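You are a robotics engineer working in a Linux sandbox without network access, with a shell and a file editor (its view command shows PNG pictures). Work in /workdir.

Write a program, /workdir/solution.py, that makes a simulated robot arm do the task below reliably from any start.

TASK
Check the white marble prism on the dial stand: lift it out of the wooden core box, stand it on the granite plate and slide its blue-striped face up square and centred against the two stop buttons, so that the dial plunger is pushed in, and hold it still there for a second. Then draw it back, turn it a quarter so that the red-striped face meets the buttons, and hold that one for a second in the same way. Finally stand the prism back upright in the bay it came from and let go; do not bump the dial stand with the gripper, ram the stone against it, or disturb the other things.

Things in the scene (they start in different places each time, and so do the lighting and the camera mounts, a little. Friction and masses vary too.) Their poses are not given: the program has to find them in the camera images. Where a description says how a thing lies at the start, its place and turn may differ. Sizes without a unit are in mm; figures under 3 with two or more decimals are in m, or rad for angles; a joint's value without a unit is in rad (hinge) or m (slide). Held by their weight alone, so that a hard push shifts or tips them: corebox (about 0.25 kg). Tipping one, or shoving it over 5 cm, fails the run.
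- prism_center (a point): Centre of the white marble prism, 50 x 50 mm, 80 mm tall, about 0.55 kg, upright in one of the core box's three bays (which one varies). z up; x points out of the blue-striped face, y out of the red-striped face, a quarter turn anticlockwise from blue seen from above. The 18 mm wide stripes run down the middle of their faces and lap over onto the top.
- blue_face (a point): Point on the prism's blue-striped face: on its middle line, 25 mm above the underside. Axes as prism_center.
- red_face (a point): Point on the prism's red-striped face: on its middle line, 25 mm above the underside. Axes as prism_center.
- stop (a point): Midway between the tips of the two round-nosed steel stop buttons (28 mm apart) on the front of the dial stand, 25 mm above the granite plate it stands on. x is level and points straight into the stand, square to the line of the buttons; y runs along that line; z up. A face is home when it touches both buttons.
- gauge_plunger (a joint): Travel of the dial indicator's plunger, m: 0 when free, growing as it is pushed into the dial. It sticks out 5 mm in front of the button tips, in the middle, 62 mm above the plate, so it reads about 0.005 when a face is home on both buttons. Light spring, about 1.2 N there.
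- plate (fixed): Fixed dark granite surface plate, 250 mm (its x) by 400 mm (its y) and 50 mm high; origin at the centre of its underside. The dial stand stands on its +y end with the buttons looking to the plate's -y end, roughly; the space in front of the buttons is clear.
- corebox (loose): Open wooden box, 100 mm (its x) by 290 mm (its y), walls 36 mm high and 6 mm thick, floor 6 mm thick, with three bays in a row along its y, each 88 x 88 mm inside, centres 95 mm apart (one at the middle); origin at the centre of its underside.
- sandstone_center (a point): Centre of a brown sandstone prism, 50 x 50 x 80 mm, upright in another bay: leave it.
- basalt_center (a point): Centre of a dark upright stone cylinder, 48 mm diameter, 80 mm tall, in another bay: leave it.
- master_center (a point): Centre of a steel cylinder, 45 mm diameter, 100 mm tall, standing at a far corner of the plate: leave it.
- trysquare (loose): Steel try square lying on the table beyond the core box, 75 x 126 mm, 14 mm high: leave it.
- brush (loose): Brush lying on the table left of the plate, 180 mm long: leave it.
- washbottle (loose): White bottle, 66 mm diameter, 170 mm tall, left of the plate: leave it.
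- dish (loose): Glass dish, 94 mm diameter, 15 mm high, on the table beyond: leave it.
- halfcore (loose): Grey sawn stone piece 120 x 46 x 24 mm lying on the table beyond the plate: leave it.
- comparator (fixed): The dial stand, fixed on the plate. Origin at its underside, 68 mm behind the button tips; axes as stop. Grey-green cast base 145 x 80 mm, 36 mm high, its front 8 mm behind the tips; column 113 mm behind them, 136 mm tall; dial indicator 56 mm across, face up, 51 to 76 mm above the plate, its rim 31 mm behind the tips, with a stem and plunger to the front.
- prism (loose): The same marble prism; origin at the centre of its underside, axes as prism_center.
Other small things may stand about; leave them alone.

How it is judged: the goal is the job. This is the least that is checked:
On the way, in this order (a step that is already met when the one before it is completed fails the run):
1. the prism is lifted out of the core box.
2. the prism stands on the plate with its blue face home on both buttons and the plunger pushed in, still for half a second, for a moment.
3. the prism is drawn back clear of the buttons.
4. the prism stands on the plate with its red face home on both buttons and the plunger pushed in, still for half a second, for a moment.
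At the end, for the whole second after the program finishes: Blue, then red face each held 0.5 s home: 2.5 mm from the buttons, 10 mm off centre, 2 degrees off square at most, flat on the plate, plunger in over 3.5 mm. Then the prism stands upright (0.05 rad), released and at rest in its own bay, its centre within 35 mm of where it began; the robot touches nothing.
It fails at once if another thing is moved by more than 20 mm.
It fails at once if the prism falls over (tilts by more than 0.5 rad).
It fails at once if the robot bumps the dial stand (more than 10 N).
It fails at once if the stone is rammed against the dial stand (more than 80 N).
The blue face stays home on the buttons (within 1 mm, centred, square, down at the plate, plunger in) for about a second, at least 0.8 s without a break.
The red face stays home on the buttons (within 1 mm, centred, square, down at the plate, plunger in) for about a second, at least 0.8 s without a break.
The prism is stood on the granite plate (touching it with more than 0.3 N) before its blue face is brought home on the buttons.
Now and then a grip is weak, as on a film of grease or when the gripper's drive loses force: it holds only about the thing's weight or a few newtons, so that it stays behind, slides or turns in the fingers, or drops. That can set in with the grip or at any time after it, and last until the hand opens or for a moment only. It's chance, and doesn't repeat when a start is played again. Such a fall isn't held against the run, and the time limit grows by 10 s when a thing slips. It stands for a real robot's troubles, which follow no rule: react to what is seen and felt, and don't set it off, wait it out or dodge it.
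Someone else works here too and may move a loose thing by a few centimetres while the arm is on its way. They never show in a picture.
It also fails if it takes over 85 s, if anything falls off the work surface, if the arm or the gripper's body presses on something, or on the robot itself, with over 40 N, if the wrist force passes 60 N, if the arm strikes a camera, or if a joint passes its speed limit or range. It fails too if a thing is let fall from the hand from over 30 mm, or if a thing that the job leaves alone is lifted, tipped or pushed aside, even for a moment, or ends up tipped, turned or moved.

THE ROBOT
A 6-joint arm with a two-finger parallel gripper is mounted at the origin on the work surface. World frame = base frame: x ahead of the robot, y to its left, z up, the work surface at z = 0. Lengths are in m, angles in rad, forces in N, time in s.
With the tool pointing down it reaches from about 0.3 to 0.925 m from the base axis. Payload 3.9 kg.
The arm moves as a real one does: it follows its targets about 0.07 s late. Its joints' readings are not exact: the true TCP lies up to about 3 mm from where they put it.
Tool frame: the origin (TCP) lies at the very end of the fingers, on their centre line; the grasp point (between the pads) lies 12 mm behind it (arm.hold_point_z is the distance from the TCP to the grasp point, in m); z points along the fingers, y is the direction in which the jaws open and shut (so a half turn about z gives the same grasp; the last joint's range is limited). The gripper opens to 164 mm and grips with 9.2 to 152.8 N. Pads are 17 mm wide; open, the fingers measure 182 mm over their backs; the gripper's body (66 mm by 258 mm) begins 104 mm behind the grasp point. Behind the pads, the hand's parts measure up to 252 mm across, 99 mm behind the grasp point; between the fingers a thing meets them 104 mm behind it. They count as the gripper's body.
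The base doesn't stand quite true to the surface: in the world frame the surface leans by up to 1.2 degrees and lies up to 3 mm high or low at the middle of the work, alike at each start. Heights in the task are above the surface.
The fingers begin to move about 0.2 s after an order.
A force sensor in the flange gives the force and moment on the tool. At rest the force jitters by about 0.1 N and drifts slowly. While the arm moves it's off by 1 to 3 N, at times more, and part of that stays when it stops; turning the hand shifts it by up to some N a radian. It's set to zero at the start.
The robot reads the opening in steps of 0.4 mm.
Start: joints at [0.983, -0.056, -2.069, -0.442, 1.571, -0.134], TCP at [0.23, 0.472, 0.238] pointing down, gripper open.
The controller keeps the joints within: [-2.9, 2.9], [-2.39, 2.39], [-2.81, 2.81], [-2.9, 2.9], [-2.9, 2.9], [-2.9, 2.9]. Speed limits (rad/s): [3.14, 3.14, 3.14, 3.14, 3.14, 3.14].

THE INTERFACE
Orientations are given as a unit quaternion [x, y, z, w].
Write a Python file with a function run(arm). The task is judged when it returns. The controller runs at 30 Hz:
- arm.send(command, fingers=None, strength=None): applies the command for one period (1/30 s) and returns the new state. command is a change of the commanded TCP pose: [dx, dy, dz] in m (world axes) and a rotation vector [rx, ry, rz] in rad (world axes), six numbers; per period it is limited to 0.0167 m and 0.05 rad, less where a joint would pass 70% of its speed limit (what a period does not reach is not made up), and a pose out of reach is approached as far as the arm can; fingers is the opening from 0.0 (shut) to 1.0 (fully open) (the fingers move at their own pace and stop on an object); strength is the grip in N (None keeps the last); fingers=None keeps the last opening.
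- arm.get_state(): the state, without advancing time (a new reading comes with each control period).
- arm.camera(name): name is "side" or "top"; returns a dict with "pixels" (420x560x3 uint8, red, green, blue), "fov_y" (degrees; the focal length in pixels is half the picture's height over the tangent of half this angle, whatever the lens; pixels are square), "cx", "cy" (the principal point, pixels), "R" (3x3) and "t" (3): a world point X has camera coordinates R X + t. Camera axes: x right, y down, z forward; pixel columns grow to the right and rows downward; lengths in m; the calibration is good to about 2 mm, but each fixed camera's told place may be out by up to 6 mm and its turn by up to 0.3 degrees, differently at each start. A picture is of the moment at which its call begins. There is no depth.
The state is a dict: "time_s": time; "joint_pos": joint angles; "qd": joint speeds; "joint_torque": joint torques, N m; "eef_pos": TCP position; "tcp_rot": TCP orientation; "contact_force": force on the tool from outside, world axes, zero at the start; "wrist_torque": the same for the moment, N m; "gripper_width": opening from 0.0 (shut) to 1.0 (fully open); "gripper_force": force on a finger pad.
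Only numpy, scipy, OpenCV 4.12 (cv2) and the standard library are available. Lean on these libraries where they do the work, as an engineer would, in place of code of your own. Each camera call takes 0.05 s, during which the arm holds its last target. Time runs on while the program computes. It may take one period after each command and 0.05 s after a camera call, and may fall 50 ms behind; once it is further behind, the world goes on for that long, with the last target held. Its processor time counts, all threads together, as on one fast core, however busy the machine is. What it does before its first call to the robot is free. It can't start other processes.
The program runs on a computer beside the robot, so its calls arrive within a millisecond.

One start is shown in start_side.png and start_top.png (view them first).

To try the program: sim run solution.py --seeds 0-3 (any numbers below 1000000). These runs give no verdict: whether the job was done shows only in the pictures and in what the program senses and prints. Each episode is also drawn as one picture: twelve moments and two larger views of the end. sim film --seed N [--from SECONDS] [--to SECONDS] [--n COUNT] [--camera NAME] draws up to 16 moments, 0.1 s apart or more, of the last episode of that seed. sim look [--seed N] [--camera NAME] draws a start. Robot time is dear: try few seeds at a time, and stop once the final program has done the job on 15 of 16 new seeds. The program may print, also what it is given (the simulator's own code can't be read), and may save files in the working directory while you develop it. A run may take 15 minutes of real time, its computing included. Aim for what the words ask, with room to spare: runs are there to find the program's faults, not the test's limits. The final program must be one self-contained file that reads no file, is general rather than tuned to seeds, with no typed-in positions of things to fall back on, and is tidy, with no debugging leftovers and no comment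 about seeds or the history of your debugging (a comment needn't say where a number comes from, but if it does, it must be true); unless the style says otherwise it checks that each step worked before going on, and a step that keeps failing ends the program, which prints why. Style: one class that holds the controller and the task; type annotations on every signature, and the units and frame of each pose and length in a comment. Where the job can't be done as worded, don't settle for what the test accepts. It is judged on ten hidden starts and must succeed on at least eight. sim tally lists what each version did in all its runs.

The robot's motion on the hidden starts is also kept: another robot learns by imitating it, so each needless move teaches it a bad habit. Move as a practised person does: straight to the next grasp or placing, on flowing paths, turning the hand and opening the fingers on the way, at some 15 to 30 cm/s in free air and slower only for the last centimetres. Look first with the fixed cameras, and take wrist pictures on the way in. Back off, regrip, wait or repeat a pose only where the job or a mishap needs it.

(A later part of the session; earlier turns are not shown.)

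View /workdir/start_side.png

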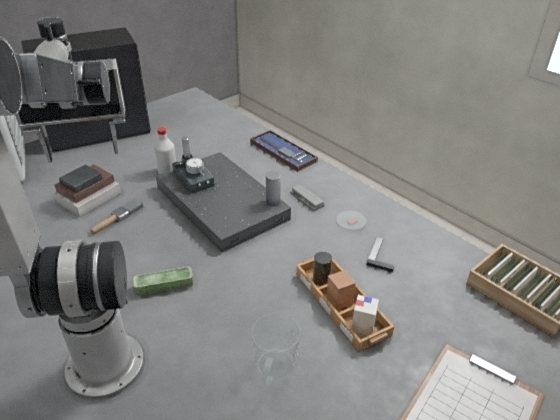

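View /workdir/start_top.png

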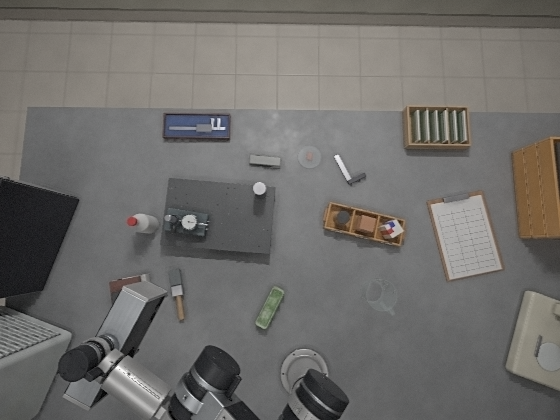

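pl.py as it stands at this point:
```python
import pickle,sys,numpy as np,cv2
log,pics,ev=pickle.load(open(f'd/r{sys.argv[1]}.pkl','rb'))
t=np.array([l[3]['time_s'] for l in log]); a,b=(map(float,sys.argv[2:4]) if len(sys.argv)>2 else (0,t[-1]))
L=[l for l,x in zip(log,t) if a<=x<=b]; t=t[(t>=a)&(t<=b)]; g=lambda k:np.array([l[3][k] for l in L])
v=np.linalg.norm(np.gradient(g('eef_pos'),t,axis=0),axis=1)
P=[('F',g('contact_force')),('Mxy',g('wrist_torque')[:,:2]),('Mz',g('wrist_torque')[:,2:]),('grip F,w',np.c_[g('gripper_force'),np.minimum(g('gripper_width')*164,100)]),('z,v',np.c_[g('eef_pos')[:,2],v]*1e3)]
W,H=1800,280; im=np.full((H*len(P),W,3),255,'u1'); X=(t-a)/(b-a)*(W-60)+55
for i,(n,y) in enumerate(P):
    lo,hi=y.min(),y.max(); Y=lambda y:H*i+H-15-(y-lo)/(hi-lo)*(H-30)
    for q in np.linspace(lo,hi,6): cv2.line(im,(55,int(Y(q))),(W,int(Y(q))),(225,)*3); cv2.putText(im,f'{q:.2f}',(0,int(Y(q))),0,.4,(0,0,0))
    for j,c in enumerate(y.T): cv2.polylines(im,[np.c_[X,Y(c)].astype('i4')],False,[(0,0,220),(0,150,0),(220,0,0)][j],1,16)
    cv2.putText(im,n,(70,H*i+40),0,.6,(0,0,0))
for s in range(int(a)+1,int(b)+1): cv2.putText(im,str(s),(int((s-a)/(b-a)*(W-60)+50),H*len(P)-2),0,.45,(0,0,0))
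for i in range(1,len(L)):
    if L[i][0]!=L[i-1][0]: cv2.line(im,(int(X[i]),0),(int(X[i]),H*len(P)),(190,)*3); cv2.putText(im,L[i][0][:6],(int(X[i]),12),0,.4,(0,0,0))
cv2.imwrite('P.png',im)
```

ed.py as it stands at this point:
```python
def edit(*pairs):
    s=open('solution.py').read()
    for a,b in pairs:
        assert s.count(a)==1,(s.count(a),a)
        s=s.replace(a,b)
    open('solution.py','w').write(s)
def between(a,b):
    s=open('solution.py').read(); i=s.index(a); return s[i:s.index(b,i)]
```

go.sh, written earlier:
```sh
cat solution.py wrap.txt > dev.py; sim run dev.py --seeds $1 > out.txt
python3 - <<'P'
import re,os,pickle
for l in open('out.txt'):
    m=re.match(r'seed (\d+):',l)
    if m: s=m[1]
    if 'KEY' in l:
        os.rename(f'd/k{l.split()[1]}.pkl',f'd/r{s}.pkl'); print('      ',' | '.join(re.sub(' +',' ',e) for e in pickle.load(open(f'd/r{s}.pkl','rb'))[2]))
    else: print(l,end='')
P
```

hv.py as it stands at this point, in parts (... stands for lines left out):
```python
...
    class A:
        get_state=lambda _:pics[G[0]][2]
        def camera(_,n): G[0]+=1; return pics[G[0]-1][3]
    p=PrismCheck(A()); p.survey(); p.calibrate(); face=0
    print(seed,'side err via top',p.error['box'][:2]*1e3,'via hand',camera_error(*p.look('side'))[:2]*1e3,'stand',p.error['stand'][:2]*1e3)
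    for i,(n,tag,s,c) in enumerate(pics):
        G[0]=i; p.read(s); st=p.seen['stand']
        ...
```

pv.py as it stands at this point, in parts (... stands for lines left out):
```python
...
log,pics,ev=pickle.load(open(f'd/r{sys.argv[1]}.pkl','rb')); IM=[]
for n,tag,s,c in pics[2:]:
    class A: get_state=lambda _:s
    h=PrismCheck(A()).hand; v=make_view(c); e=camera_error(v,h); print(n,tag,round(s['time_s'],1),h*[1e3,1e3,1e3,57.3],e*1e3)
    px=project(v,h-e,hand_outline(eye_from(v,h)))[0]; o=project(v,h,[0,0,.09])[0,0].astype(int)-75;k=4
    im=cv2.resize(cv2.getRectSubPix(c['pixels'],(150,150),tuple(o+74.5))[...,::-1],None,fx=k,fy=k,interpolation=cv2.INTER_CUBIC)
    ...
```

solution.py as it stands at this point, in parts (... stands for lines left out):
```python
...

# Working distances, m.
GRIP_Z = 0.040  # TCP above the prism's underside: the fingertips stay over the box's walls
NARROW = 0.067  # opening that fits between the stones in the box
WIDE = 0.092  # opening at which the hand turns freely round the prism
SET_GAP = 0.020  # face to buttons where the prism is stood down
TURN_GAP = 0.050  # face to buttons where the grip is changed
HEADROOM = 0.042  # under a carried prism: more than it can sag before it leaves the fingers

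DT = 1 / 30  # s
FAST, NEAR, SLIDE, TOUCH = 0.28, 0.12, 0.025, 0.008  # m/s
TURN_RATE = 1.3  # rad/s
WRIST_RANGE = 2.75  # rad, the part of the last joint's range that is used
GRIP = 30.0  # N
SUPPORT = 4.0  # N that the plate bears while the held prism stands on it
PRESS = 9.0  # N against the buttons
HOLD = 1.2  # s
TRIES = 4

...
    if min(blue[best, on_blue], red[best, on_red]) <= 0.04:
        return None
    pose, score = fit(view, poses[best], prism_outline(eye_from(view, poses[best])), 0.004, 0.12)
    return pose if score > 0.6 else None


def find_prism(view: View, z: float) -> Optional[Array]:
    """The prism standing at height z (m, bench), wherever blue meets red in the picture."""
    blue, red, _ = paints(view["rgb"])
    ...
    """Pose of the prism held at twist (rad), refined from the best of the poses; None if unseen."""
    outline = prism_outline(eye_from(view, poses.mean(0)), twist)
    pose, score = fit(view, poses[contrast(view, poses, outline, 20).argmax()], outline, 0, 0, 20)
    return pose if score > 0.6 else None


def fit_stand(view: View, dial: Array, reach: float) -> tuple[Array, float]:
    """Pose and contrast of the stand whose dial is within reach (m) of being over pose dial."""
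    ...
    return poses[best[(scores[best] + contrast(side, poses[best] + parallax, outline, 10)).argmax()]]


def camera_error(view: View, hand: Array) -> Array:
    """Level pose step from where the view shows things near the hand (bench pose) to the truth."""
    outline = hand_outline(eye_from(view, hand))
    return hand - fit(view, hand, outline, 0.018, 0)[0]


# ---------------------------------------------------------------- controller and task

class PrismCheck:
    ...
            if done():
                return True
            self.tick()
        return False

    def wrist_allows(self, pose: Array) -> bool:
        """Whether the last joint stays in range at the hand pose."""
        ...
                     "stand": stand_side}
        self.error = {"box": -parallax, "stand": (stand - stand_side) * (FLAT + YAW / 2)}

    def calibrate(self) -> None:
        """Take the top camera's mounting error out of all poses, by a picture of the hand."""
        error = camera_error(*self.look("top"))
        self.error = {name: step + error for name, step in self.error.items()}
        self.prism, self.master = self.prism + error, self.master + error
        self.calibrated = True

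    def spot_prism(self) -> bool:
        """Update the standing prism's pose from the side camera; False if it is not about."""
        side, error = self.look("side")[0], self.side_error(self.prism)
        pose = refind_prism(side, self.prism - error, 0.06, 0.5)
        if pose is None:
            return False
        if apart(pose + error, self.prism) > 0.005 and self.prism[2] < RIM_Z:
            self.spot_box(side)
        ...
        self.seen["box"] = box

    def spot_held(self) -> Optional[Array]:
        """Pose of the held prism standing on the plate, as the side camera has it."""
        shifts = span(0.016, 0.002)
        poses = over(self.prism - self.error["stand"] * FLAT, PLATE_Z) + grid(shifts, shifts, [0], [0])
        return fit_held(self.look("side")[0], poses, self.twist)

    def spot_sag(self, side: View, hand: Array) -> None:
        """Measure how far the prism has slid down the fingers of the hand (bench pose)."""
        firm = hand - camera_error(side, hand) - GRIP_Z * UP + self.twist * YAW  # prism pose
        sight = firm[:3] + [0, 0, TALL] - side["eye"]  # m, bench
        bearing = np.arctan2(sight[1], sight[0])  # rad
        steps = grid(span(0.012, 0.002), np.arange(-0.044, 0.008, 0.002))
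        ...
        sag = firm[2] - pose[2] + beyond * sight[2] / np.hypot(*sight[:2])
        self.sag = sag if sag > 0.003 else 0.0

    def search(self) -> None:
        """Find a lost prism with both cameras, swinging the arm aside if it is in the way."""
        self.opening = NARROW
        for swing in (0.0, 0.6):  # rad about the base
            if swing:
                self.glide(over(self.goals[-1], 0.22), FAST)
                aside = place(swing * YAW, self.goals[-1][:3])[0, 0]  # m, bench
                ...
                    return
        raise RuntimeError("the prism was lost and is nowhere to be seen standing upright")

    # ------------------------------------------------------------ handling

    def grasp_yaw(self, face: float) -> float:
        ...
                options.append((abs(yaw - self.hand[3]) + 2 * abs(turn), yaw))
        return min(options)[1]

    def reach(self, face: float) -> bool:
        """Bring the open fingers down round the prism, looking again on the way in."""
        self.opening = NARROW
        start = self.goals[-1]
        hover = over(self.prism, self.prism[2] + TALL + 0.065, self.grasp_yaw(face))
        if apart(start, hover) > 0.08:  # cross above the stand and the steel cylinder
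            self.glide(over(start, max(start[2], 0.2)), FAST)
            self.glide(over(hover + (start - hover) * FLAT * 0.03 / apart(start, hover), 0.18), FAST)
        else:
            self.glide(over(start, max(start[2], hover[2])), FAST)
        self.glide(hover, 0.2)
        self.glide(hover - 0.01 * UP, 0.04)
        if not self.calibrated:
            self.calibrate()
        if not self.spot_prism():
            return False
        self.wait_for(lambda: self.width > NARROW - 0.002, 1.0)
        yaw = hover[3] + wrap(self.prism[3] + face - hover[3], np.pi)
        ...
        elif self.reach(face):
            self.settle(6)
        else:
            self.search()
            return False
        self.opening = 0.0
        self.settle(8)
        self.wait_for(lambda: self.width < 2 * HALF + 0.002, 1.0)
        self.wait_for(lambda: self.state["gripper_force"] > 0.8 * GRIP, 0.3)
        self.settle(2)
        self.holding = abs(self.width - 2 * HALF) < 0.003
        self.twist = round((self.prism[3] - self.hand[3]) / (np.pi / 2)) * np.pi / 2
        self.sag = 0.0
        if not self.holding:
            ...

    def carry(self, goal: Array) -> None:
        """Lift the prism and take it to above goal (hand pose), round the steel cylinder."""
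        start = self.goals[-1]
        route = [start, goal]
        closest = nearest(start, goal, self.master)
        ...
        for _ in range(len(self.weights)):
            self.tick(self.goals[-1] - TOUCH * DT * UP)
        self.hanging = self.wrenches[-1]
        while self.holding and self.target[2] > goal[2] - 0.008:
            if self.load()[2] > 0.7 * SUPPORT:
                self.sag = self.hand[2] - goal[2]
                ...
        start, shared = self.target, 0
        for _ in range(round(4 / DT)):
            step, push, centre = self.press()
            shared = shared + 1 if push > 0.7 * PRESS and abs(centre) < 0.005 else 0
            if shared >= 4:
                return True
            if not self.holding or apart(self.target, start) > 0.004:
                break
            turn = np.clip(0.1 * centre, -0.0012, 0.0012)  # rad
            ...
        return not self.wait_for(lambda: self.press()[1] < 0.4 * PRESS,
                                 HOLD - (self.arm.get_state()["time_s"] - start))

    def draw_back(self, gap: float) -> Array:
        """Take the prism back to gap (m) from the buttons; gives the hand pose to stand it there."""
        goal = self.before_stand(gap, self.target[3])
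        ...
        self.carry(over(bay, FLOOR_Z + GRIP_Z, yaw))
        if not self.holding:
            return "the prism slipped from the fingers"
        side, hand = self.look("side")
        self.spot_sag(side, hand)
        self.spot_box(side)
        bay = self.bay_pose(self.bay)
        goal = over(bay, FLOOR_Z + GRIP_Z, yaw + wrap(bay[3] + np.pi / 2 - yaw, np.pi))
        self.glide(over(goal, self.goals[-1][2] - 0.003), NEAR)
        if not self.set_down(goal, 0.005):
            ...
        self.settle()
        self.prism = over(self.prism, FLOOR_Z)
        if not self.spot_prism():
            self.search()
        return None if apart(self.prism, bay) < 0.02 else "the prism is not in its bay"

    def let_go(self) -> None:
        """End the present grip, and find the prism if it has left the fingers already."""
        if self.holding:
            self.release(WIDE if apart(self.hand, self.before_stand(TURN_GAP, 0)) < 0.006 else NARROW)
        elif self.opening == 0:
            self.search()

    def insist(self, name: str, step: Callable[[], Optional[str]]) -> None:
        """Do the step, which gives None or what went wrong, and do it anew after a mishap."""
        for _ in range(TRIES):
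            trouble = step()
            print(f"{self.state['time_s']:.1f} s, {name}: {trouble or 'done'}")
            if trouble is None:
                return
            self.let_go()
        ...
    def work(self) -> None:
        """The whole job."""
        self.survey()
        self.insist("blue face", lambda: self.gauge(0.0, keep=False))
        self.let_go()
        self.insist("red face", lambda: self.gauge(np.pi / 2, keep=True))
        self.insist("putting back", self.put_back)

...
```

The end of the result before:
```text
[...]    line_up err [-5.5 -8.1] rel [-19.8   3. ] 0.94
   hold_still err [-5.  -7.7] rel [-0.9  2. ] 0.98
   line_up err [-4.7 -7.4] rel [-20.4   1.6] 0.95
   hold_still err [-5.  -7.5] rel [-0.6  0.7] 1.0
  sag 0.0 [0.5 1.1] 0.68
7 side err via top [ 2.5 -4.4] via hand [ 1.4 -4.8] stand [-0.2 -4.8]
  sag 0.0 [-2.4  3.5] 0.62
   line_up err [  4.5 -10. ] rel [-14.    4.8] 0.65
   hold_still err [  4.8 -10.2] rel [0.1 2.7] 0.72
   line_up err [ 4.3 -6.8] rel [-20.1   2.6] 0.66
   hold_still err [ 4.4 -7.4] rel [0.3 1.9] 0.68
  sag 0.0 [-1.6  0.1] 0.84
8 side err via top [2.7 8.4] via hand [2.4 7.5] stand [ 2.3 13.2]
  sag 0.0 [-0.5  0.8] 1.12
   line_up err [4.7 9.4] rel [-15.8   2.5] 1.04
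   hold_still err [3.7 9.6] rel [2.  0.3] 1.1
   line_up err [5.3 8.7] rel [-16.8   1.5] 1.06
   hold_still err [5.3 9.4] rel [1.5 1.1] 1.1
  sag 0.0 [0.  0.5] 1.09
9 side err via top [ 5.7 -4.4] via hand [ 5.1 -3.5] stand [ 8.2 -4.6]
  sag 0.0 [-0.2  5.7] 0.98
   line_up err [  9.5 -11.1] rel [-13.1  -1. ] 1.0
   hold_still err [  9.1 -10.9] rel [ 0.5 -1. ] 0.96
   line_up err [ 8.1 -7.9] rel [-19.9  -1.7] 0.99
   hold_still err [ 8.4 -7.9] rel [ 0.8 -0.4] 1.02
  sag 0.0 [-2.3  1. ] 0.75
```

```bash
cd /workdir; python3 pv.py 4; cp Z.png Z4.png; python3 pv.py 7; python3 -c "
import cv2,numpy as np
a=cv2.imread('Z4.png');b=cv2.imread('Z.png')
cv2.imwrite('Z.png',np.vstack([np.hstack([a[1200:,600:1200],b[:600,1200:],b[600:1200,:600]])]))"; python3 pl.py 6
```

View /workdir/Z.png

View /workdir/P.png

```text
top calibrate 3.8 [ 521.9 -396.5  152.3   77.9] [ 5.1 -3.   0.   0. ]
side spot_prism 3.9 [ 522.6 -398.3  149.3   77.9] [3.4 1.1 0.  0. ]
side  8.1 [605.4  71.2 164.8  75.7] [7.4 2.3 0.  0. ]
side line_up 9.6 [607.1  71.5  90.8  75.6] [7.8 0.8 0.  0. ]
side hold_still 11.6 [611.3  93.5  90.8  75. ] [7.4 0.4 0.  0. ]
side line_up 18.4 [ 606.2   72.5   89.8 -105. ] [7.9 0.9 0.  0. ]
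side hold_still 20.1 [ 610.9   93.3   89.9 -105.1] [6.9 0.  0.  0. ]
side  24.0 [ 532.6 -399.6  165.1  -64.8] [-4.4 -4.5  0.   0. ]
side spot_prism 28.6 [ 533.3 -401.1  156.1  -64.7] [ 4.5 -0.2  0.   0. ]
top calibrate 3.4 [ 420.1 -293.7  152.5   67.4] [-0.4  1.4  0.   0. ]
side spot_prism 3.4 [ 421.  -295.8  149.9   67.4] [ 1.4 -4.8  0.   0. ]
side  8.0 [567.5 114.9 163.9 -85.3] [ 3.  -6.8  0.   0. ]
side line_up 9.4 [569.9 115.4  90.9 -85.9] [ 4.3 -6.5  0.   0. ]
side hold_still 10.6 [571.  129.5  90.8 -86.3] [ 4.5 -7.4  0.   0. ]
side line_up 17.3 [572.4 112.7  90.5 -86.2] [ 5.4 -6.3  0.   0. ]
side hold_still 18.9 [571.4 132.5  90.5 -86.8] [ 4.3 -7.5  0.   0. ]
side  22.7 [ 425.5 -300.4  164.9 -109.1] [ 1.  -5.3  0.   0. ]
side spot_prism 25.9 [ 425.9 -301.8  155.9 -109. ] [ 1.1 -5.4  0.   0. ]
```

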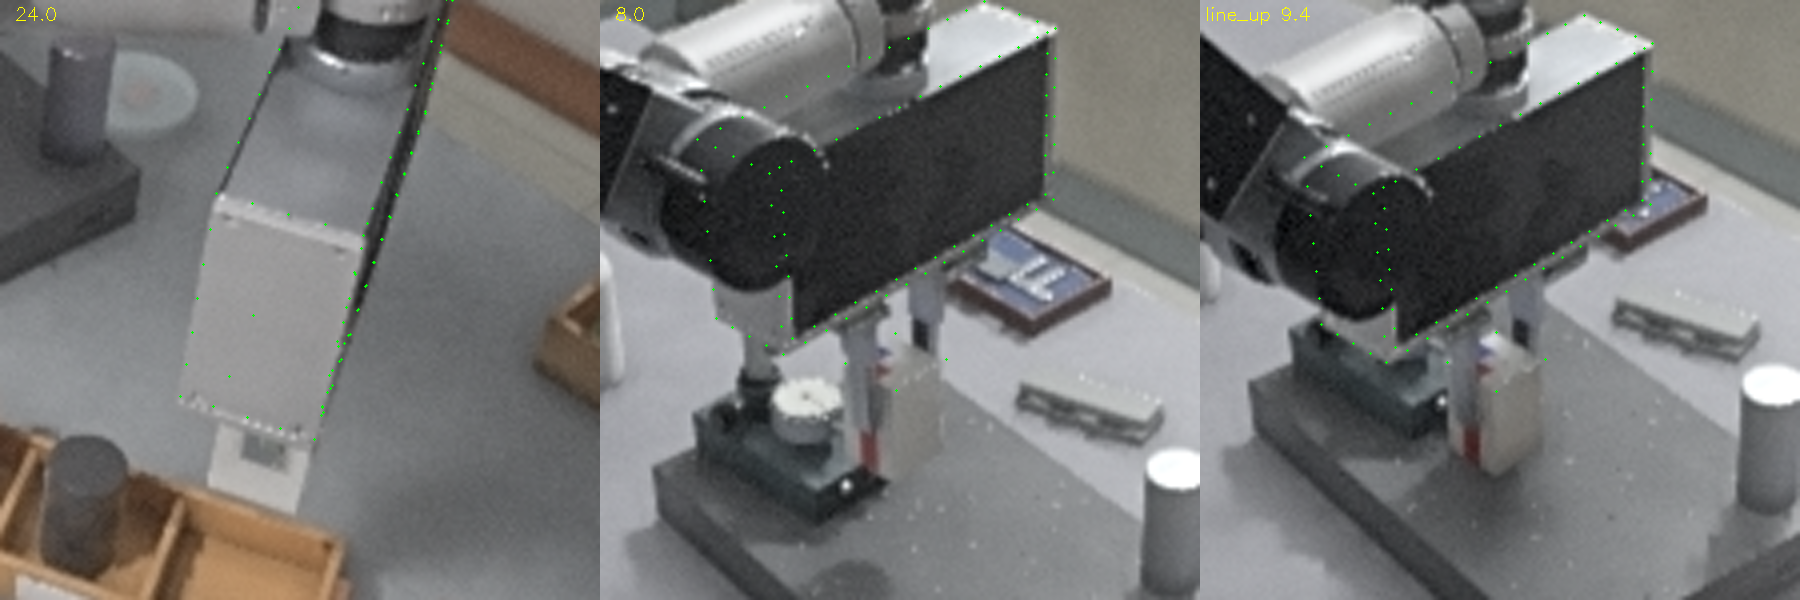

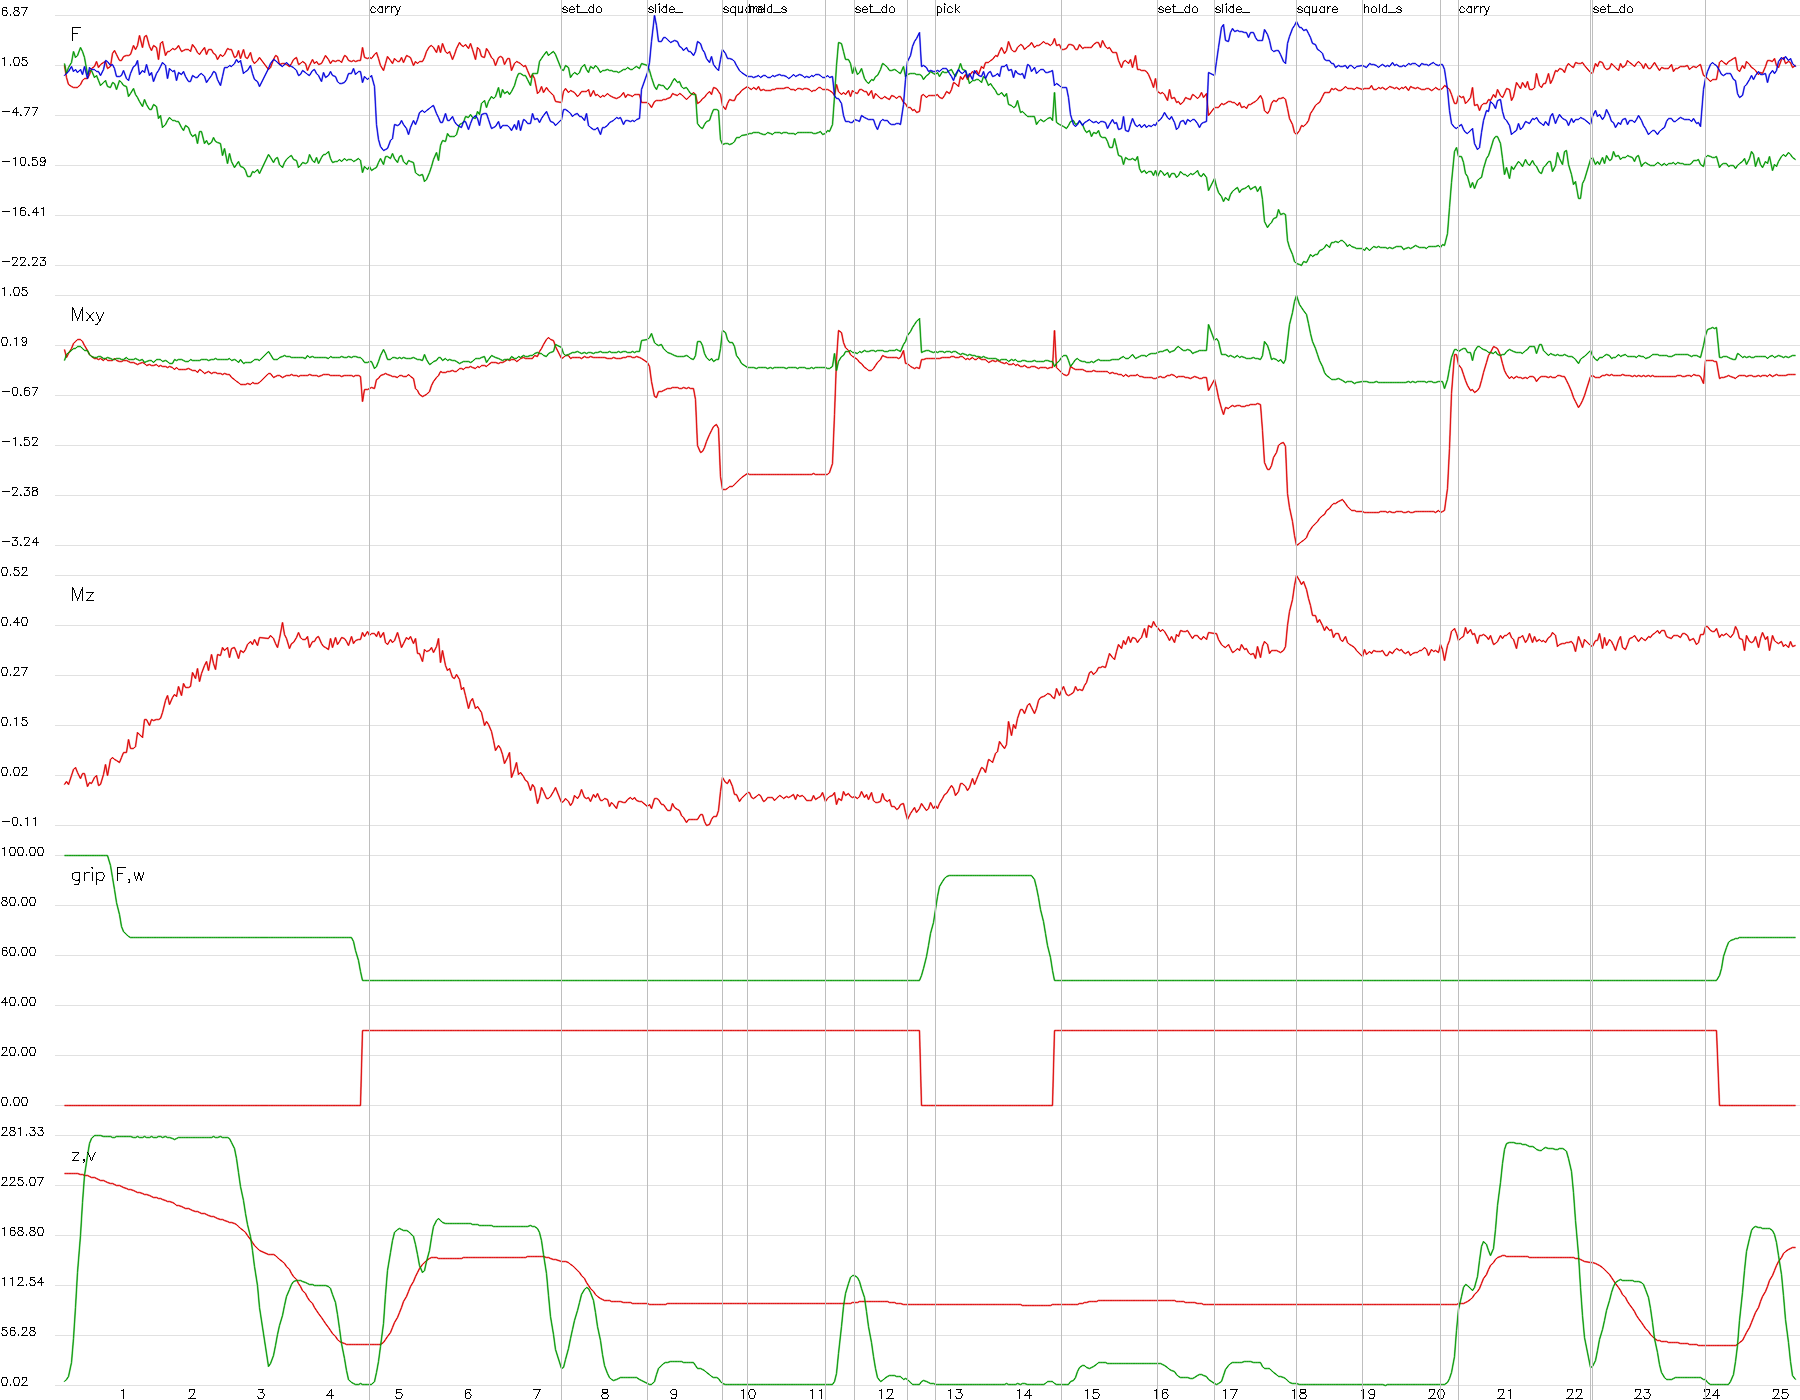

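```bash
cd /workdir; python3 - <<'E'
from ed import *
edit((between("def camera_error","# ---------------------------------------------------------------- controller"),'''def fit_hand(view: View, guess: Array) -> Array:
    """The hand's pose in the view, refined from a guess that is good to a few mm."""
    return fit(view, guess, hand_outline(eye_from(view, guess)), 0.002, 0)[0]


def top_error(top: View, top_hand: Array, side: View, side_hand: Array) -> Array:
    """Level pose step from the top view's poses to true ones.

    top_hand and side_hand are the poses at which the views would show the hand if it were zero.
    """
    shifts = span(0.018, 0.002)
    steps = grid(shifts, shifts, [0], [0])
    above, beside = (contrast(view, hand - steps, hand_outline(eye_from(view, hand)), 30)
                     for view, hand in ((top, top_hand), (side, side_hand)))
    beside = cv2.dilate(beside.reshape(len(shifts), -1), np.ones((3, 3))).ravel()
    return top_hand - fit_hand(top, top_hand - steps[(above + beside).argmax()])


'''),
(between("    def calibrate","        self.error = {name: step"),'''    def calibrate(self, side: View, hand: Array) -> None:
        """Take the cameras' mounting errors out of all poses; side shows the hand (bench pose)."""
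        error = top_error(*self.look("top"), side, hand - self.error["box"])
'''),
('''    def spot_prism(self) -> bool:''','''    def spot_prism(self, side: View) -> bool:'''),
('''        side, error = self.look("side")[0], self.side_error(self.prism)
''','''        error = self.side_error(self.prism)
'''),
('''        if not self.calibrated:
            self.calibrate()
        if not self.spot_prism():
''','''        side, hand = self.look("side")
        if not self.calibrated:
            self.calibrate(side, hand)
        if not self.spot_prism(side):
'''),
("hand - camera_error(side, hand) - GRIP_Z * UP + self.twist * YAW  # prism pose\n","fit_hand(side, hand - self.side_error(hand)) - GRIP_Z * UP + self.twist * YAW\n"),
("score > 0.6 else None\n\n\ndef fit_stand","score > 0.5 else None\n\n\ndef fit_stand"),
('''        shifts = span(0.016, 0.002)
        poses = over(self.prism - self.error["stand"] * FLAT, PLATE_Z) + grid(shifts, shifts, [0], [0])
        return fit_held(self.look("side")[0], poses, self.twist)
''','''        firm = over(self.prism - self.error["stand"] * FLAT, PLATE_Z)
        axes = [along(self.hand[3]), along(self.hand[3] + np.pi / 2)]
        steps = grid(span(0.03, 0.002), span(0.008, 0.002)) @ axes
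        return fit_held(self.look("side")[0], firm + steps, self.twist)
'''),
("Pose of the held prism standing on the plate,","Pose of the prism standing on the plate between the fingers,"),
(between("    def search","    # ------------------------------------------------------------ handling"),'''    def resting_heights(self, pose: Array) -> tuple[float, ...]:
        """Heights (m, bench) at which a prism can stand near the bench pose."""
        boxed = min(apart(pose, self.bay_pose(y)) for y in BAYS) < 0.05
        return (FLOOR_Z,) if boxed else (PLATE_Z, 0.0)

    def search(self) -> None:
        """Find a lost prism: where it was last held, or else anywhere, with the arm swung aside."""
        self.opening = NARROW
        heights = self.resting_heights(self.prism)
        self.glide(over(self.goals[-1], max(self.goals[-1][2], heights[0] + LOOK_Z)), NEAR)
        self.settle()
        side, error = self.look("side")[0], self.side_error(self.prism)
        for z in heights:
            pose = refind_prism(side, over(self.prism - error, z), 0.06, np.pi)
            if pose is not None and apart(pose + error, self.prism) < 0.024:
                self.prism = pose + error
                return
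        self.glide(over(self.goals[-1], 0.22), FAST)
        swing = 0.6 * YAW  # about the base
        self.glide(np.r_[place(swing, self.goals[-1][:3])[0, 0], self.goals[-1][3]] + swing, FAST)
        self.settle()
        top, side = self.look("top")[0], self.look("side")[0]
        self.spot_box(side)
        for z in (PLATE_Z, FLOOR_Z, 0.0):
            pose = find_prism(top, z)
            if pose is not None and z in self.resting_heights(pose):
                error = self.side_error(pose)
                pose = refind_prism(side, pose - error, 0.016, 0)
                if pose is not None:
                    self.prism = pose + error
                    return
        raise RuntimeError("the prism was lost and is nowhere to be seen standing upright")

'''),
("self.prism[2] + TALL + 0.065","self.prism[2] + LOOK_Z"),
("NARROW = 0.067","LOOK_Z = 0.145  # TCP above a standing prism's underside at which the fingers do not hide it\nNARROW = 0.067"),
("WIDE = 0.092","WIDE = 0.100"),("TURN_GAP = 0.050","TURN_GAP = 0.055"),("0.28, 0.12,","0.28, 0.15,"),("GRIP = 30.0","GRIP = 36.0"),("PRESS = 9.0","PRESS = 13.0"),("HOLD = 1.2","HOLD = 1.1"),
(between("    def pick","        self.opening = 0.0"),'''    def regrip(self, face: float) -> bool:
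        """Ready fingers that are round the prism on the plate for a new grip, if there is room."""
        if self.hand[2] > PLATE_Z + TALL or apart(self.hand, self.before_stand(SET_GAP, 0)) > 0.06:
            return False
        seen = self.spot_held()
        if seen is None:
            return False
        forward = along(self.hand[3])
        self.prism = self.prism + (seen + self.error["stand"] - self.prism) @ forward * forward
        yaw = self.grasp_yaw(face)
        if abs(yaw - self.hand[3]) > 0.1:
            if apart(self.prism, self.before_stand(TURN_GAP, 0)) > 0.009:
                return False
            self.release(WIDE)
        self.glide(over(self.prism, PLATE_Z + GRIP_Z, yaw), NEAR)
        return True

    def pick(self, face: float) -> bool:
        """Grip the prism so that the face (rad from blue) stays free."""
        if not self.regrip(face):
            if self.crowds_stand(face):  # first draw it back by the other two faces
                if not (self.pick(face + np.pi / 2) and self.park()):
                    return False
                self.let_go()
                return self.pick(face)
            if not self.reach(face):
                return False
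            self.settle(6)
'''),
('''            return False
        self.wait_for(lambda: self.width > NARROW''','''            self.search()
            return False
        if self.crowds_stand(face):
            return False
        self.wait_for(lambda: self.width > NARROW'''),
("    def reach(",'''    def crowds_stand(self, face: float) -> bool:
        """Whether a grip that leaves the face (rad from blue) free puts a finger at the stand."""
        stand = self.where("stand")
        return (apart(self.prism, stand) < HALF + 0.035
                and abs(wrap(self.prism[3] + face - stand[3], np.pi)) > np.pi / 4)

    def reach('''),
('''        self.opening = NARROW
        start = self.goals[-1]
''','''        start = self.goals[-1]
'''),
('''            self.glide(over(start, max(start[2], 0.2)), FAST)
''',''),
('''        if apart(start, hover) > 0.08:  # cross above the stand and the steel cylinder
''','''        far = apart(start, hover) > 0.08  # then it crosses above the stand and the steel cylinder
        self.glide(over(start, max(start[2], 0.21 if far else hover[2])), FAST)
        self.opening = NARROW
        if far:
'''),
('''        else:
            self.glide(over(start, max(start[2], hover[2])), FAST)
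''',''),
(between("        while self.holding and self.target[2] > goal","    def bear"),'''        while self.holding and self.load()[2] < 0.7 * SUPPORT and self.target[2] > goal[2] - 0.008:
            self.nudge(-TOUCH * DT * UP)
            if self.load()[2] < 1.5:
                self.hanging = np.median(list(self.wrenches)[-6:-1], 0)
        self.sag, self.prism = self.hand[2] - goal[2], over(self.prism, goal[2] - GRIP_Z)
        return self.holding and self.load()[2] >= 0.7 * SUPPORT

'''),
(between("    def draw_back","    def let_go"),'''    def draw_back(self, gap: float) -> None:
        """Take the prism back to gap (m) from the buttons, just clear of the plate."""
        self.glide(self.before_stand(gap, self.target[3]) + (self.sag + 0.004) * UP, NEAR)

    def park(self) -> bool:
        """Draw the prism back and stand it where there is room to change the grip."""
        self.draw_back(TURN_GAP)
        return self.set_down(self.before_stand(TURN_GAP, self.target[3]), 0.003)

    def gauge(self, face: float) -> Optional[str]:
        """Take the prism and hold the face (rad from blue) home on the buttons."""
        if not self.pick(face):
            return "the prism could not be gripped"
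        if not self.stand_on_plate(face):
            return "the prism did not come to stand on the plate"
        if self.sag > 0.008:
            return "the prism slid down in the fingers"
        offset = self.line_up()
        if not self.slide_home():
            return "the buttons were not felt where they are"
        if not self.square_up():
            return "the face did not come to bear on both buttons"
        if not self.hold_still(offset):
            return "the face did not stay home"
        self.error["stand"][3] += wrap(self.target[3] - self.where("stand")[3], np.pi)
        return None

    def in_bay(self) -> bool:
        """Whether the prism stands free near the middle of its own bay."""
        return not self.holding and apart(self.prism, self.bay_pose(self.bay)) < 0.016

    def put_back(self) -> Optional[str]:
        """Stand the prism in the middle of its bay and let go."""
        if self.in_bay():
            return None
        if not self.holding and not self.pick(np.pi / 2):
            return "the prism could not be gripped"
        if apart(self.hand, self.before_stand(0, 0)) < SET_GAP:
            self.draw_back(SET_GAP + 0.01)
        bay = self.bay_pose(self.bay)
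        yaw = self.hand[3] + wrap(bay[3] + np.pi / 2 - self.hand[3], np.pi)  # jaws across the box
        if not self.wrist_allows(over(bay, 0, yaw)):
            yaw -= np.sign(yaw) * np.pi
        self.carry(over(bay, FLOOR_Z + GRIP_Z, yaw))
        if not self.holding:
            return "the prism slipped from the fingers"
        side, hand = self.look("side")
        self.spot_sag(side, hand)
        self.spot_box(side)
        bay = self.bay_pose(self.bay)
        goal = over(bay, FLOOR_Z + GRIP_Z, yaw + wrap(bay[3] + np.pi / 2 - yaw, np.pi))
        self.glide(over(goal, self.goals[-1][2] - 0.003), 0.1)
        if not self.set_down(goal, 0.005):
            return "the prism did not come to stand in its bay"
        self.let_go()
        return None if self.in_bay() else "the prism is not in its bay"

'''),
(between("    def let_go","    def insist"),'''    def let_go(self) -> None:
        """End the present grip. Unless the prism stands on the plate, rise and look for it."""
        if self.opening > 0:
            return
        on_plate = self.holding and self.prism[2] > RIM_Z
        if on_plate:
            self.prism = over(self.prism, PLATE_Z)
        parked = on_plate and apart(self.hand, self.before_stand(TURN_GAP, 0)) < 0.006
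        self.release(WIDE if parked else NARROW)
        if not on_plate:
            self.search()

'''),
("self.gauge(0.0, keep=False))\n","self.gauge(0.0))\n        if not self.park():\n            print(\"the prism slipped as it was drawn back\")\n"),(", keep=True",""),
("apart(self.target, start) > 0.004","apart(self.target, start) > 0.006"),("abs(centre) < 0.005","abs(centre) < 0.004"),
("        self.holding = abs(self.width - 2 * HALF) < 0.003\n","        self.holding = abs(self.width - 2 * HALF) < 0.003 and self.state[\"gripper_force\"] > GRIP / 2\n"),
)
E
sed -i "s/p.calibrate();/G[0]=2; p.calibrate(*p.look('side'));/; s/'via hand',camera_error(\*p.look('side'))\[:2\]\*1e3,//; s/e=camera_error(v,h)/e=h-fit_hand(v,h-p.side_error(h))/" hv.py
sed -i "s/e=camera_error(v,h)/e=h-fit(v,h,hand_outline(eye_from(v,h)),.018,0)[0]/" pv.py
bash go.sh 10-17; python3 hv.py 10 11 12 13 14 15 16 17 | grep -v line_up
```

```text
seed 10: ran (26.6 s)
  peaks (forces smoothed over 0.04 s; joint_speed as a share of its limit): {'wrist_N': 14.7, 'joint_speed': 0.42}
  printed:
    11.2 s, blue face: done
    19.5 s, red face: done
    25.2 s, putting back: done
       0.1 survey  | 3.1 calibrate [ 453.8 -209.3 6. 80.5] d [ 0.2 -1.8 0. 0. ] | 3.1 spot_prism True [ 453.5 -209.3 6. 78.5] d [-0.2 0. 0. -2. ] | 4.5 pick True w 49.9 F 36.0 | 7.1 carry  | 7.1 spot_sag 0.0 | 8.4 set_down True [563.9 211.7 90.7 91.6] | 8.4 line_up [-0.2 0.5 0. 0. ] | 9.8 slide_home True gap -2.0 yaw -0.00 | 10.1 square_up True gap -2.1 yaw -0.22 | 11.2 hold_still True [12.1 -1. ] | 12.3 set_down True [564.5 177.1 90.7 91.3] | 14.7 pick True w 49.9 F 36.0 | 16.9 set_down True [563.7 212.3 89.7 -88.7] | 16.9 line_up [0.1 0.6 0. 0. ] | 18.3 slide_home True gap -2.0 yaw 0.02 | 18.4 square_up True gap -2.0 yaw -0.01 | 19.5 hold_still True [12.9 0.3] | 22.0 carry  | 22.0 spot_sag 0.0 | 22.0 spot_box [-0.2 -0.1 0. -0. ] | 23.8 set_down True [ 449.4 -208. 45.5 -59.7] | 25.2 search [ 450.4 -208.1 6. 30.9] d [ 1.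 -0.1 0. 0.6]
seed 11: ran (25.13 s)
  peaks (forces smoothed over 0.04 s; joint_speed as a share of its limit): {'wrist_N': 15.31, 'joint_speed': 0.58}
  printed:
    10.4 s, blue face: done
    18.8 s, red face: done
    23.8 s, putting back: done
       0.1 survey  | 3.2 calibrate [ 494.1 -219.7 6. 160.7] d [3.5 0.6 0. 0. ] | 3.2 spot_prism True [ 494.1 -219.5 6. 162.4] d [0. 0.3 0. 1.7] | 4.6 pick True w 49.9 F 36.0 | 6.7 carry  | 6.7 spot_sag 0.0 | 7.8 set_down True [ 521.8 98.5 90.9 -106.3] | 7.8 line_up [ 2.3 -1.1 0. 0. ] | 9.2 slide_home True gap -2.1 yaw -0.01 | 9.3 square_up True gap -2.1 yaw -0.09 | 10.4 hold_still True [13.1 0.4] | 11.6 set_down True [ 514.4 63.7 90.9 -106.4] | 14.0 pick True w 49.9 F 36.0 | 16.1 set_down True [ 524.5 97.7 90.1 -106.4] | 16.1 line_up [ 1.3 -1.1 0. 0. ] | 17.4 slide_home True gap -1.9 yaw -0.00 | 17.7 square_up True gap -1.9 yaw -0.19 | 18.8 hold_still True [12.5 -0.1] | 20.8 carry  | 20.8 spot_sag 0.0 | 20.8 spot_box [0.1 0.2 0. 0.1] | 22.4 set_down True [ 497.8 -228.1 45.9 -116.8] | 23.8 search [ 496.4 -227.2 6. -25.6] d [-1.4 0.9 0. 1.1]
seed 12: ran (28.17 s)
  peaks (forces smoothed over 0.04 s; joint_speed as a share of its limit): {'wrist_N': 18.29, 'joint_speed': 0.42}
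  printed:
    12.4 s, blue face: done
    20.8 s, red face: done
    26.8 s, putting back: done
       0.1 survey  | 3.8 calibrate [ 574.1 -367. 6. 60.7] d [ 0.4 -6. 0. 0. ] | 3.8 spot_prism True [ 574.1 -367. 6. 59.9] d [ 0. 0. 0. -0.9] | 5.1 pick True w 49.9 F 36.0 | 8.1 carry  | 8.1 spot_sag 0.0 | 9.4 set_down True [443. 138. 90.8 76.2] | 9.4 line_up [-0.7 0.5 0. 0. ] | 10.9 slide_home True gap -2.9 yaw -0.01 | 11.3 square_up True gap -2.9 yaw -0.46 | 12.4 hold_still True [10.9 -0.1] | 13.6 set_down True [433.1 104.5 90.8 75.7] | 15.9 pick True w 49.9 F 36.0 | 18.1 set_down True [ 442. 138.7 90.1 -104.3] | 18.1 line_up [-0.3 0.1 0. 0. ] | 19.6 slide_home True gap -3.3 yaw 0.01 | 19.7 square_up True gap -3.2 yaw -0.02 | 20.8 hold_still True [14.4 0. ] | 23.6 carry  | 23.6 spot_sag 0.0 | 23.6 spot_box [-0.2 -0.5 0. -0.1] | 25.4 set_down True [ 569.9 -364.5 45.8 -91.5] | 26.8 search [ 571.4 -365. 6. -1.2] d [ 1.5 -0.5 0. 0.3]
seed 13: ran (28.4 s)
  peaks (forces smoothed over 0.04 s; joint_speed as a share of its limit): {'wrist_N': 23.2, 'joint_speed': 0.42}
  printed:
    12.5 s, blue face: done
    20.7 s, red face: done
    27.1 s, putting back: done
       0.1 survey  | 3.8 calibrate [ 472.5 -381.7 6. 80.5] d [-5.1 -0.9 0. 0. ] | 3.8 spot_prism True [ 472.5 -381.7 6. 79.9] d [ 0. 0. 0. -0.6] | 5.1 pick True w 49.9 F 36.0 | 8.4 carry  | 8.4 spot_sag 0.0 | 9.7 set_down True [459.5 234.7 91. 75.1] | 9.7 line_up [ 0.5 -1.3 0. 0. ] | 11.0 slide_home True gap -1.8 yaw -0.00 | 11.4 square_up True gap -1.7 yaw -0.54 | 12.5 hold_still True [10.4 -0.7] | 13.7 set_down True [450.5 199.6 91. 74.6] | 16.1 pick True w 49.9 F 36.0 | 18.2 set_down True [ 459.8 233.5 90.1 -105.4] | 18.2 line_up [ 0. -1.9 0. 0. ] | 19.4 slide_home True gap -1.5 yaw 0.00 | 19.6 square_up True gap -1.2 yaw -0.16 | 20.7 hold_still True [12.4 2.9] | 23.9 carry  | 23.9 spot_sag 0.0 | 23.9 spot_box [ 0.1 -0.1 0. -0.1] | 25.6 set_down True [ 464.1 -375.5 45.8 -90.8] | 27.1 search [ 465.4 -373. 6. -0.5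] d [1.2 2.5 0. 0.3]
seed 14: ran (26.53 s)
  peaks (forces smoothed over 0.04 s; joint_speed as a share of its limit): {'wrist_N': 12.56, 'joint_speed': 0.42}
  printed:
    11.2 s, blue face: done
    19.6 s, red face: done
    25.2 s, putting back: done
       0.1 survey  | 3.5 calibrate [ 575.7 -288.9 6. 122.3] d [-0.1 -6.6 0. 0. ] | 3.5 spot_prism True [ 575.7 -288.9 6. 122.3] d [0. 0. 0. 0.] | 4.9 pick True w 49.9 F 36.0 | 7.3 carry  | 7.3 spot_sag 0.0 | 8.7 set_down True [638.6 105.7 90.9 101.7] | 8.7 line_up [ 1. -2.1 0. 0. ] | 10.0 slide_home True gap -2.6 yaw 0.00 | 10.1 square_up True gap -2.7 yaw -0.04 | 11.2 hold_still True [12. -1.] | 12.4 set_down True [646.7 69. 90.8 101.6] | 14.8 pick True w 49.9 F 36.0 | 16.9 set_down True [639.3 103.6 90.2 -78.4] | 16.9 line_up [ 0.3 -0.9 0. 0. ] | 18.2 slide_home True gap -2.2 yaw 0.02 | 18.6 square_up True gap -2.6 yaw -0.27 | 19.6 hold_still True [10.6 -0.7] | 22.0 carry  | 22.0 spot_sag 0.0 | 22.0 spot_box [-0.1 0. 0. 0.1] | 23.8 set_down True [ 577.3 -285.8 46. -111.9] | 25.2 search [ 577.2 -285.7 6. -21.9] d [-0.1 0.1 0. 0. ]
seed 15: ran (27.43 s)
  peaks (forces smoothed over 0.04 s; joint_speed as a share of its limit): {'wrist_N': 15.77, 'joint_speed': 0.42}
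  printed:
    11.7 s, blue face: done
    20.2 s, red face: done
    26.1 s, putting back: done
       0.1 survey  | 3.5 calibrate [ 528.9 -311. 6. 100.3] d [-1.9 -4.2 0. 0. ] | 3.5 spot_prism True [ 529.1 -310.9 6. 100.8] d [0.1 0.1 0. 0.6] | 4.9 pick True w 49.9 F 36.0 | 7.6 carry  | 7.6 spot_sag 0.0 | 8.9 set_down True [553.2 156.1 90.9 79.1] | 8.9 line_up [ 1.3 -1.4 0. 0. ] | 10.4 slide_home True gap -2.8 yaw 0.01 | 10.6 square_up True gap -2.9 yaw -0.19 | 11.7 hold_still True [12.6 -1.1] | 12.8 set_down True [547.8 120.3 90.9 78.9] | 15.2 pick True w 49.9 F 36.0 | 17.4 set_down True [ 554.6 154.9 90.2 -101.1] | 17.4 line_up [ 0.7 -0.5 0. 0. ] | 18.9 slide_home True gap -3.1 yaw 0.01 | 19.1 square_up True gap -3.1 yaw -0.22 | 20.2 hold_still True [13.2 -1.2] | 22.9 carry  | 22.9 spot_sag 0.0 | 22.9 spot_box [-0.5 0.1 0. -0.3] | 24.6 set_down True [ 524.1 -314.9 45.9 -83.7] | 26.1 search [ 524.6 -315. 6. 6. ] d [ 0.5 -0.1 0. -0.3]
seed 16: ran (27.57 s)
  peaks (forces smoothed over 0.04 s; joint_speed as a share of its limit): {'wrist_N': 13.84, 'joint_speed': 0.42}
  printed:
    11.8 s, blue face: done
    20.1 s, red face: done
    26.2 s, putting back: done
       0.1 survey  | 3.5 calibrate [ 469.3 -302.7 6. 87.4] d [2.6 3.1 0. 0. ] | 3.5 spot_prism True [ 469.3 -302.7 6. 86.2] d [ 0. 0. 0. -1.1] | 4.8 pick True w 49.9 F 36.0 | 7.8 carry  | 7.8 spot_sag 0.0 | 9.2 set_down True [562.9 228.1 90.9 95.7] | 9.2 line_up [ 0.4 -1.6 0. 0. ] | 10.4 slide_home True gap -1.6 yaw -0.00 | 10.6 square_up True gap -1.8 yaw -0.19 | 11.8 hold_still True [11.9 -0. ] | 12.9 set_down True [566.7 191.6 90.9 95.5] | 15.3 pick True w 49.9 F 36.0 | 17.4 set_down True [563.4 226.7 90.2 -84.4] | 17.4 line_up [0.1 0. 0. 0. ] | 18.9 slide_home True gap -2.5 yaw 0.01 | 19.0 square_up True gap -2.6 yaw -0.07 | 20.1 hold_still True [11.4 -0.9] | 23.0 carry  | 23.0 spot_sag 0.0 | 23.0 spot_box [-0.1 -0.1 0. -0.1] | 24.8 set_down True [ 466. -305.5 46. -81.2] | 26.2 search [ 467. -307.2 6.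 8.5] d [ 1. -1.7 0. -0.3]
seed 17: ran (25.6 s)
  peaks (forces smoothed over 0.04 s; joint_speed as a share of its limit): {'wrist_N': 14.92, 'joint_speed': 0.42}
  printed:
    10.5 s, blue face: done
    19.1 s, red face: done
    24.2 s, putting back: done
       0.1 survey  | 3.1 calibrate [ 484.3 -194.4 6. 37.2] d [ 4.9 -8. 0. 0. ] | 3.1 spot_prism True [ 484.3 -194.4 6. 38.7] d [0. 0. 0. 1.4] | 4.5 pick True w 49.9 F 36.0 | 6.7 carry  | 6.7 spot_sag 0.0 | 7.9 set_down True [596.2 156.3 90.6 90.6] | 7.9 line_up [ 0.5 -0.7 0. 0. ] | 9.3 slide_home True gap -2.4 yaw 0.01 | 9.4 square_up True gap -2.5 yaw 0.12 | 10.5 hold_still True [12. 3.1] | 11.7 set_down True [597.5 120.4 90.7 90.6] | 14.1 pick True w 49.9 F 36.0 | 16.2 set_down True [597.3 155.7 90.1 -89.3] | 16.2 line_up [ 0.3 -0.4 0. 0. ] | 17.8 slide_home True gap -3.4 yaw 0.02 | 18.0 square_up True gap -3.5 yaw -0.23 | 19.1 hold_still True [12.2 -1.8] | 21.2 carry  | 21.2 spot_sag 0.0 | 21.2 spot_box [0. 0. 0. 0.] | 22.8 set_down True [ 487.5 -191.6 46. -85.2] | 24.2 search [ 487.6 -192. 6. 5.1] d [ 0.1 -0.4 0. 0.3]
seed 10 drawn, picture: /workdir/pics/film_43_10.png
seed 11 drawn, picture: /workdir/pics/film_43_11.png
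seed 12 drawn, picture: /workdir/pics/film_43_12.png
seed 13 drawn, picture: /workdir/pics/film_43_13.png
seed 14 drawn, picture: /workdir/pics/film_43_14.png
seed 15 drawn, picture: /workdir/pics/film_43_15.png
seed 16 drawn, picture: /workdir/pics/film_43_16.png
seed 17 drawn, picture: /workdir/pics/film_43_17.png
8 run
10 side err via top [ 1.4 -9.1] stand [  1.1 -13.4]
  sag 0.0 [-2.4  0.9] 0.96
   hold_still err [  1.1 -12.4] rel [-0.1  0.2] 0.9
   hold_still err [  1.1 -12.1] rel [-0.3  0.1] 0.94
  sag 0.0 [0.5 1.6] 0.67
11 side err via top [-6.1 -3.6] stand [-7.7 -5. ]
  sag 0.0 [-3.   0.6] 1.03
   hold_still err [-3.1 -7.6] rel [1.3 2.6] 0.82
   hold_still err [-2.7 -8. ] rel [0.8 1.6] 0.85
  sag 0.0 [-1.1  1. ] 1.08
12 side err via top [ 4.2 -9. ] stand [ 9.4 -8.4]
  sag 0.0 [-0.6  0.3] 1.23
   hold_still err [ 7.9 -7.7] rel [ 1.6 -0.6] 1.15
   hold_still err [ 8.1 -8.1] rel [1.9 0.1] 1.25
  sag 0.0 [-2.7 -0.5] 1.05
13 side err via top [4.6 1.2] stand [5.8 2.7]
  sag 0.0 [-2.1 -1.1] 0.95
   hold_still err [ 6.9 -0.1] rel [1.2 0.6] 0.91
   hold_still err [ 6.7 -2.2] rel [0.6 0.4] 0.97
  sag 0.0 [-1.3  1.1] 0.82
14 side err via top [ 1.6 -1.9] stand [2.5 2. ]
  sag 0.0 [-1.7  1.5] 0.84
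   hold_still err [ 4.5 -2. ] rel [1.9 0.6] 0.96
   hold_still err [ 4.1 -1.8] rel [2.1 0.3] 0.99
  sag 0.0 [0.1 1.6] 0.65
15 side err via top [ 4.5 -1.2] stand [3.  2.7]
  sag 0.0 [0.  1.5] 1.2
   hold_still err [5.3 0.1] rel [2.1 1.3] 1.08
   hold_still err [5.3 0. ] rel [2.1 0.6] 1.16
  sag 0.0 [0.4 1.5] 1.05
16 side err via top [-3.9 -1.3] stand [-2.1 -0.9]
  sag 0.0 [-2.1  0.9] 1.15
   hold_still err [-1.5 -4.1] rel [ 1.4 -0.1] 1.13
   hold_still err [-1.6 -2.9] rel [ 1.3 -0. ] 1.17
  sag 0.0 [-0.9  0.4] 0.95
17 side err via top [ 0.5 -2. ] stand [ 1.9 -1.7]
  sag 0.0 [0.1 1.3] 1.05
   hold_still err [ 2.5 -3.7] rel [ 1.6 -0. ] 0.96
   hold_still err [ 2.6 -3.4] rel [ 1.6 -0.2] 1.0
  sag 0.0 [0.5 0.5] 0.97
```

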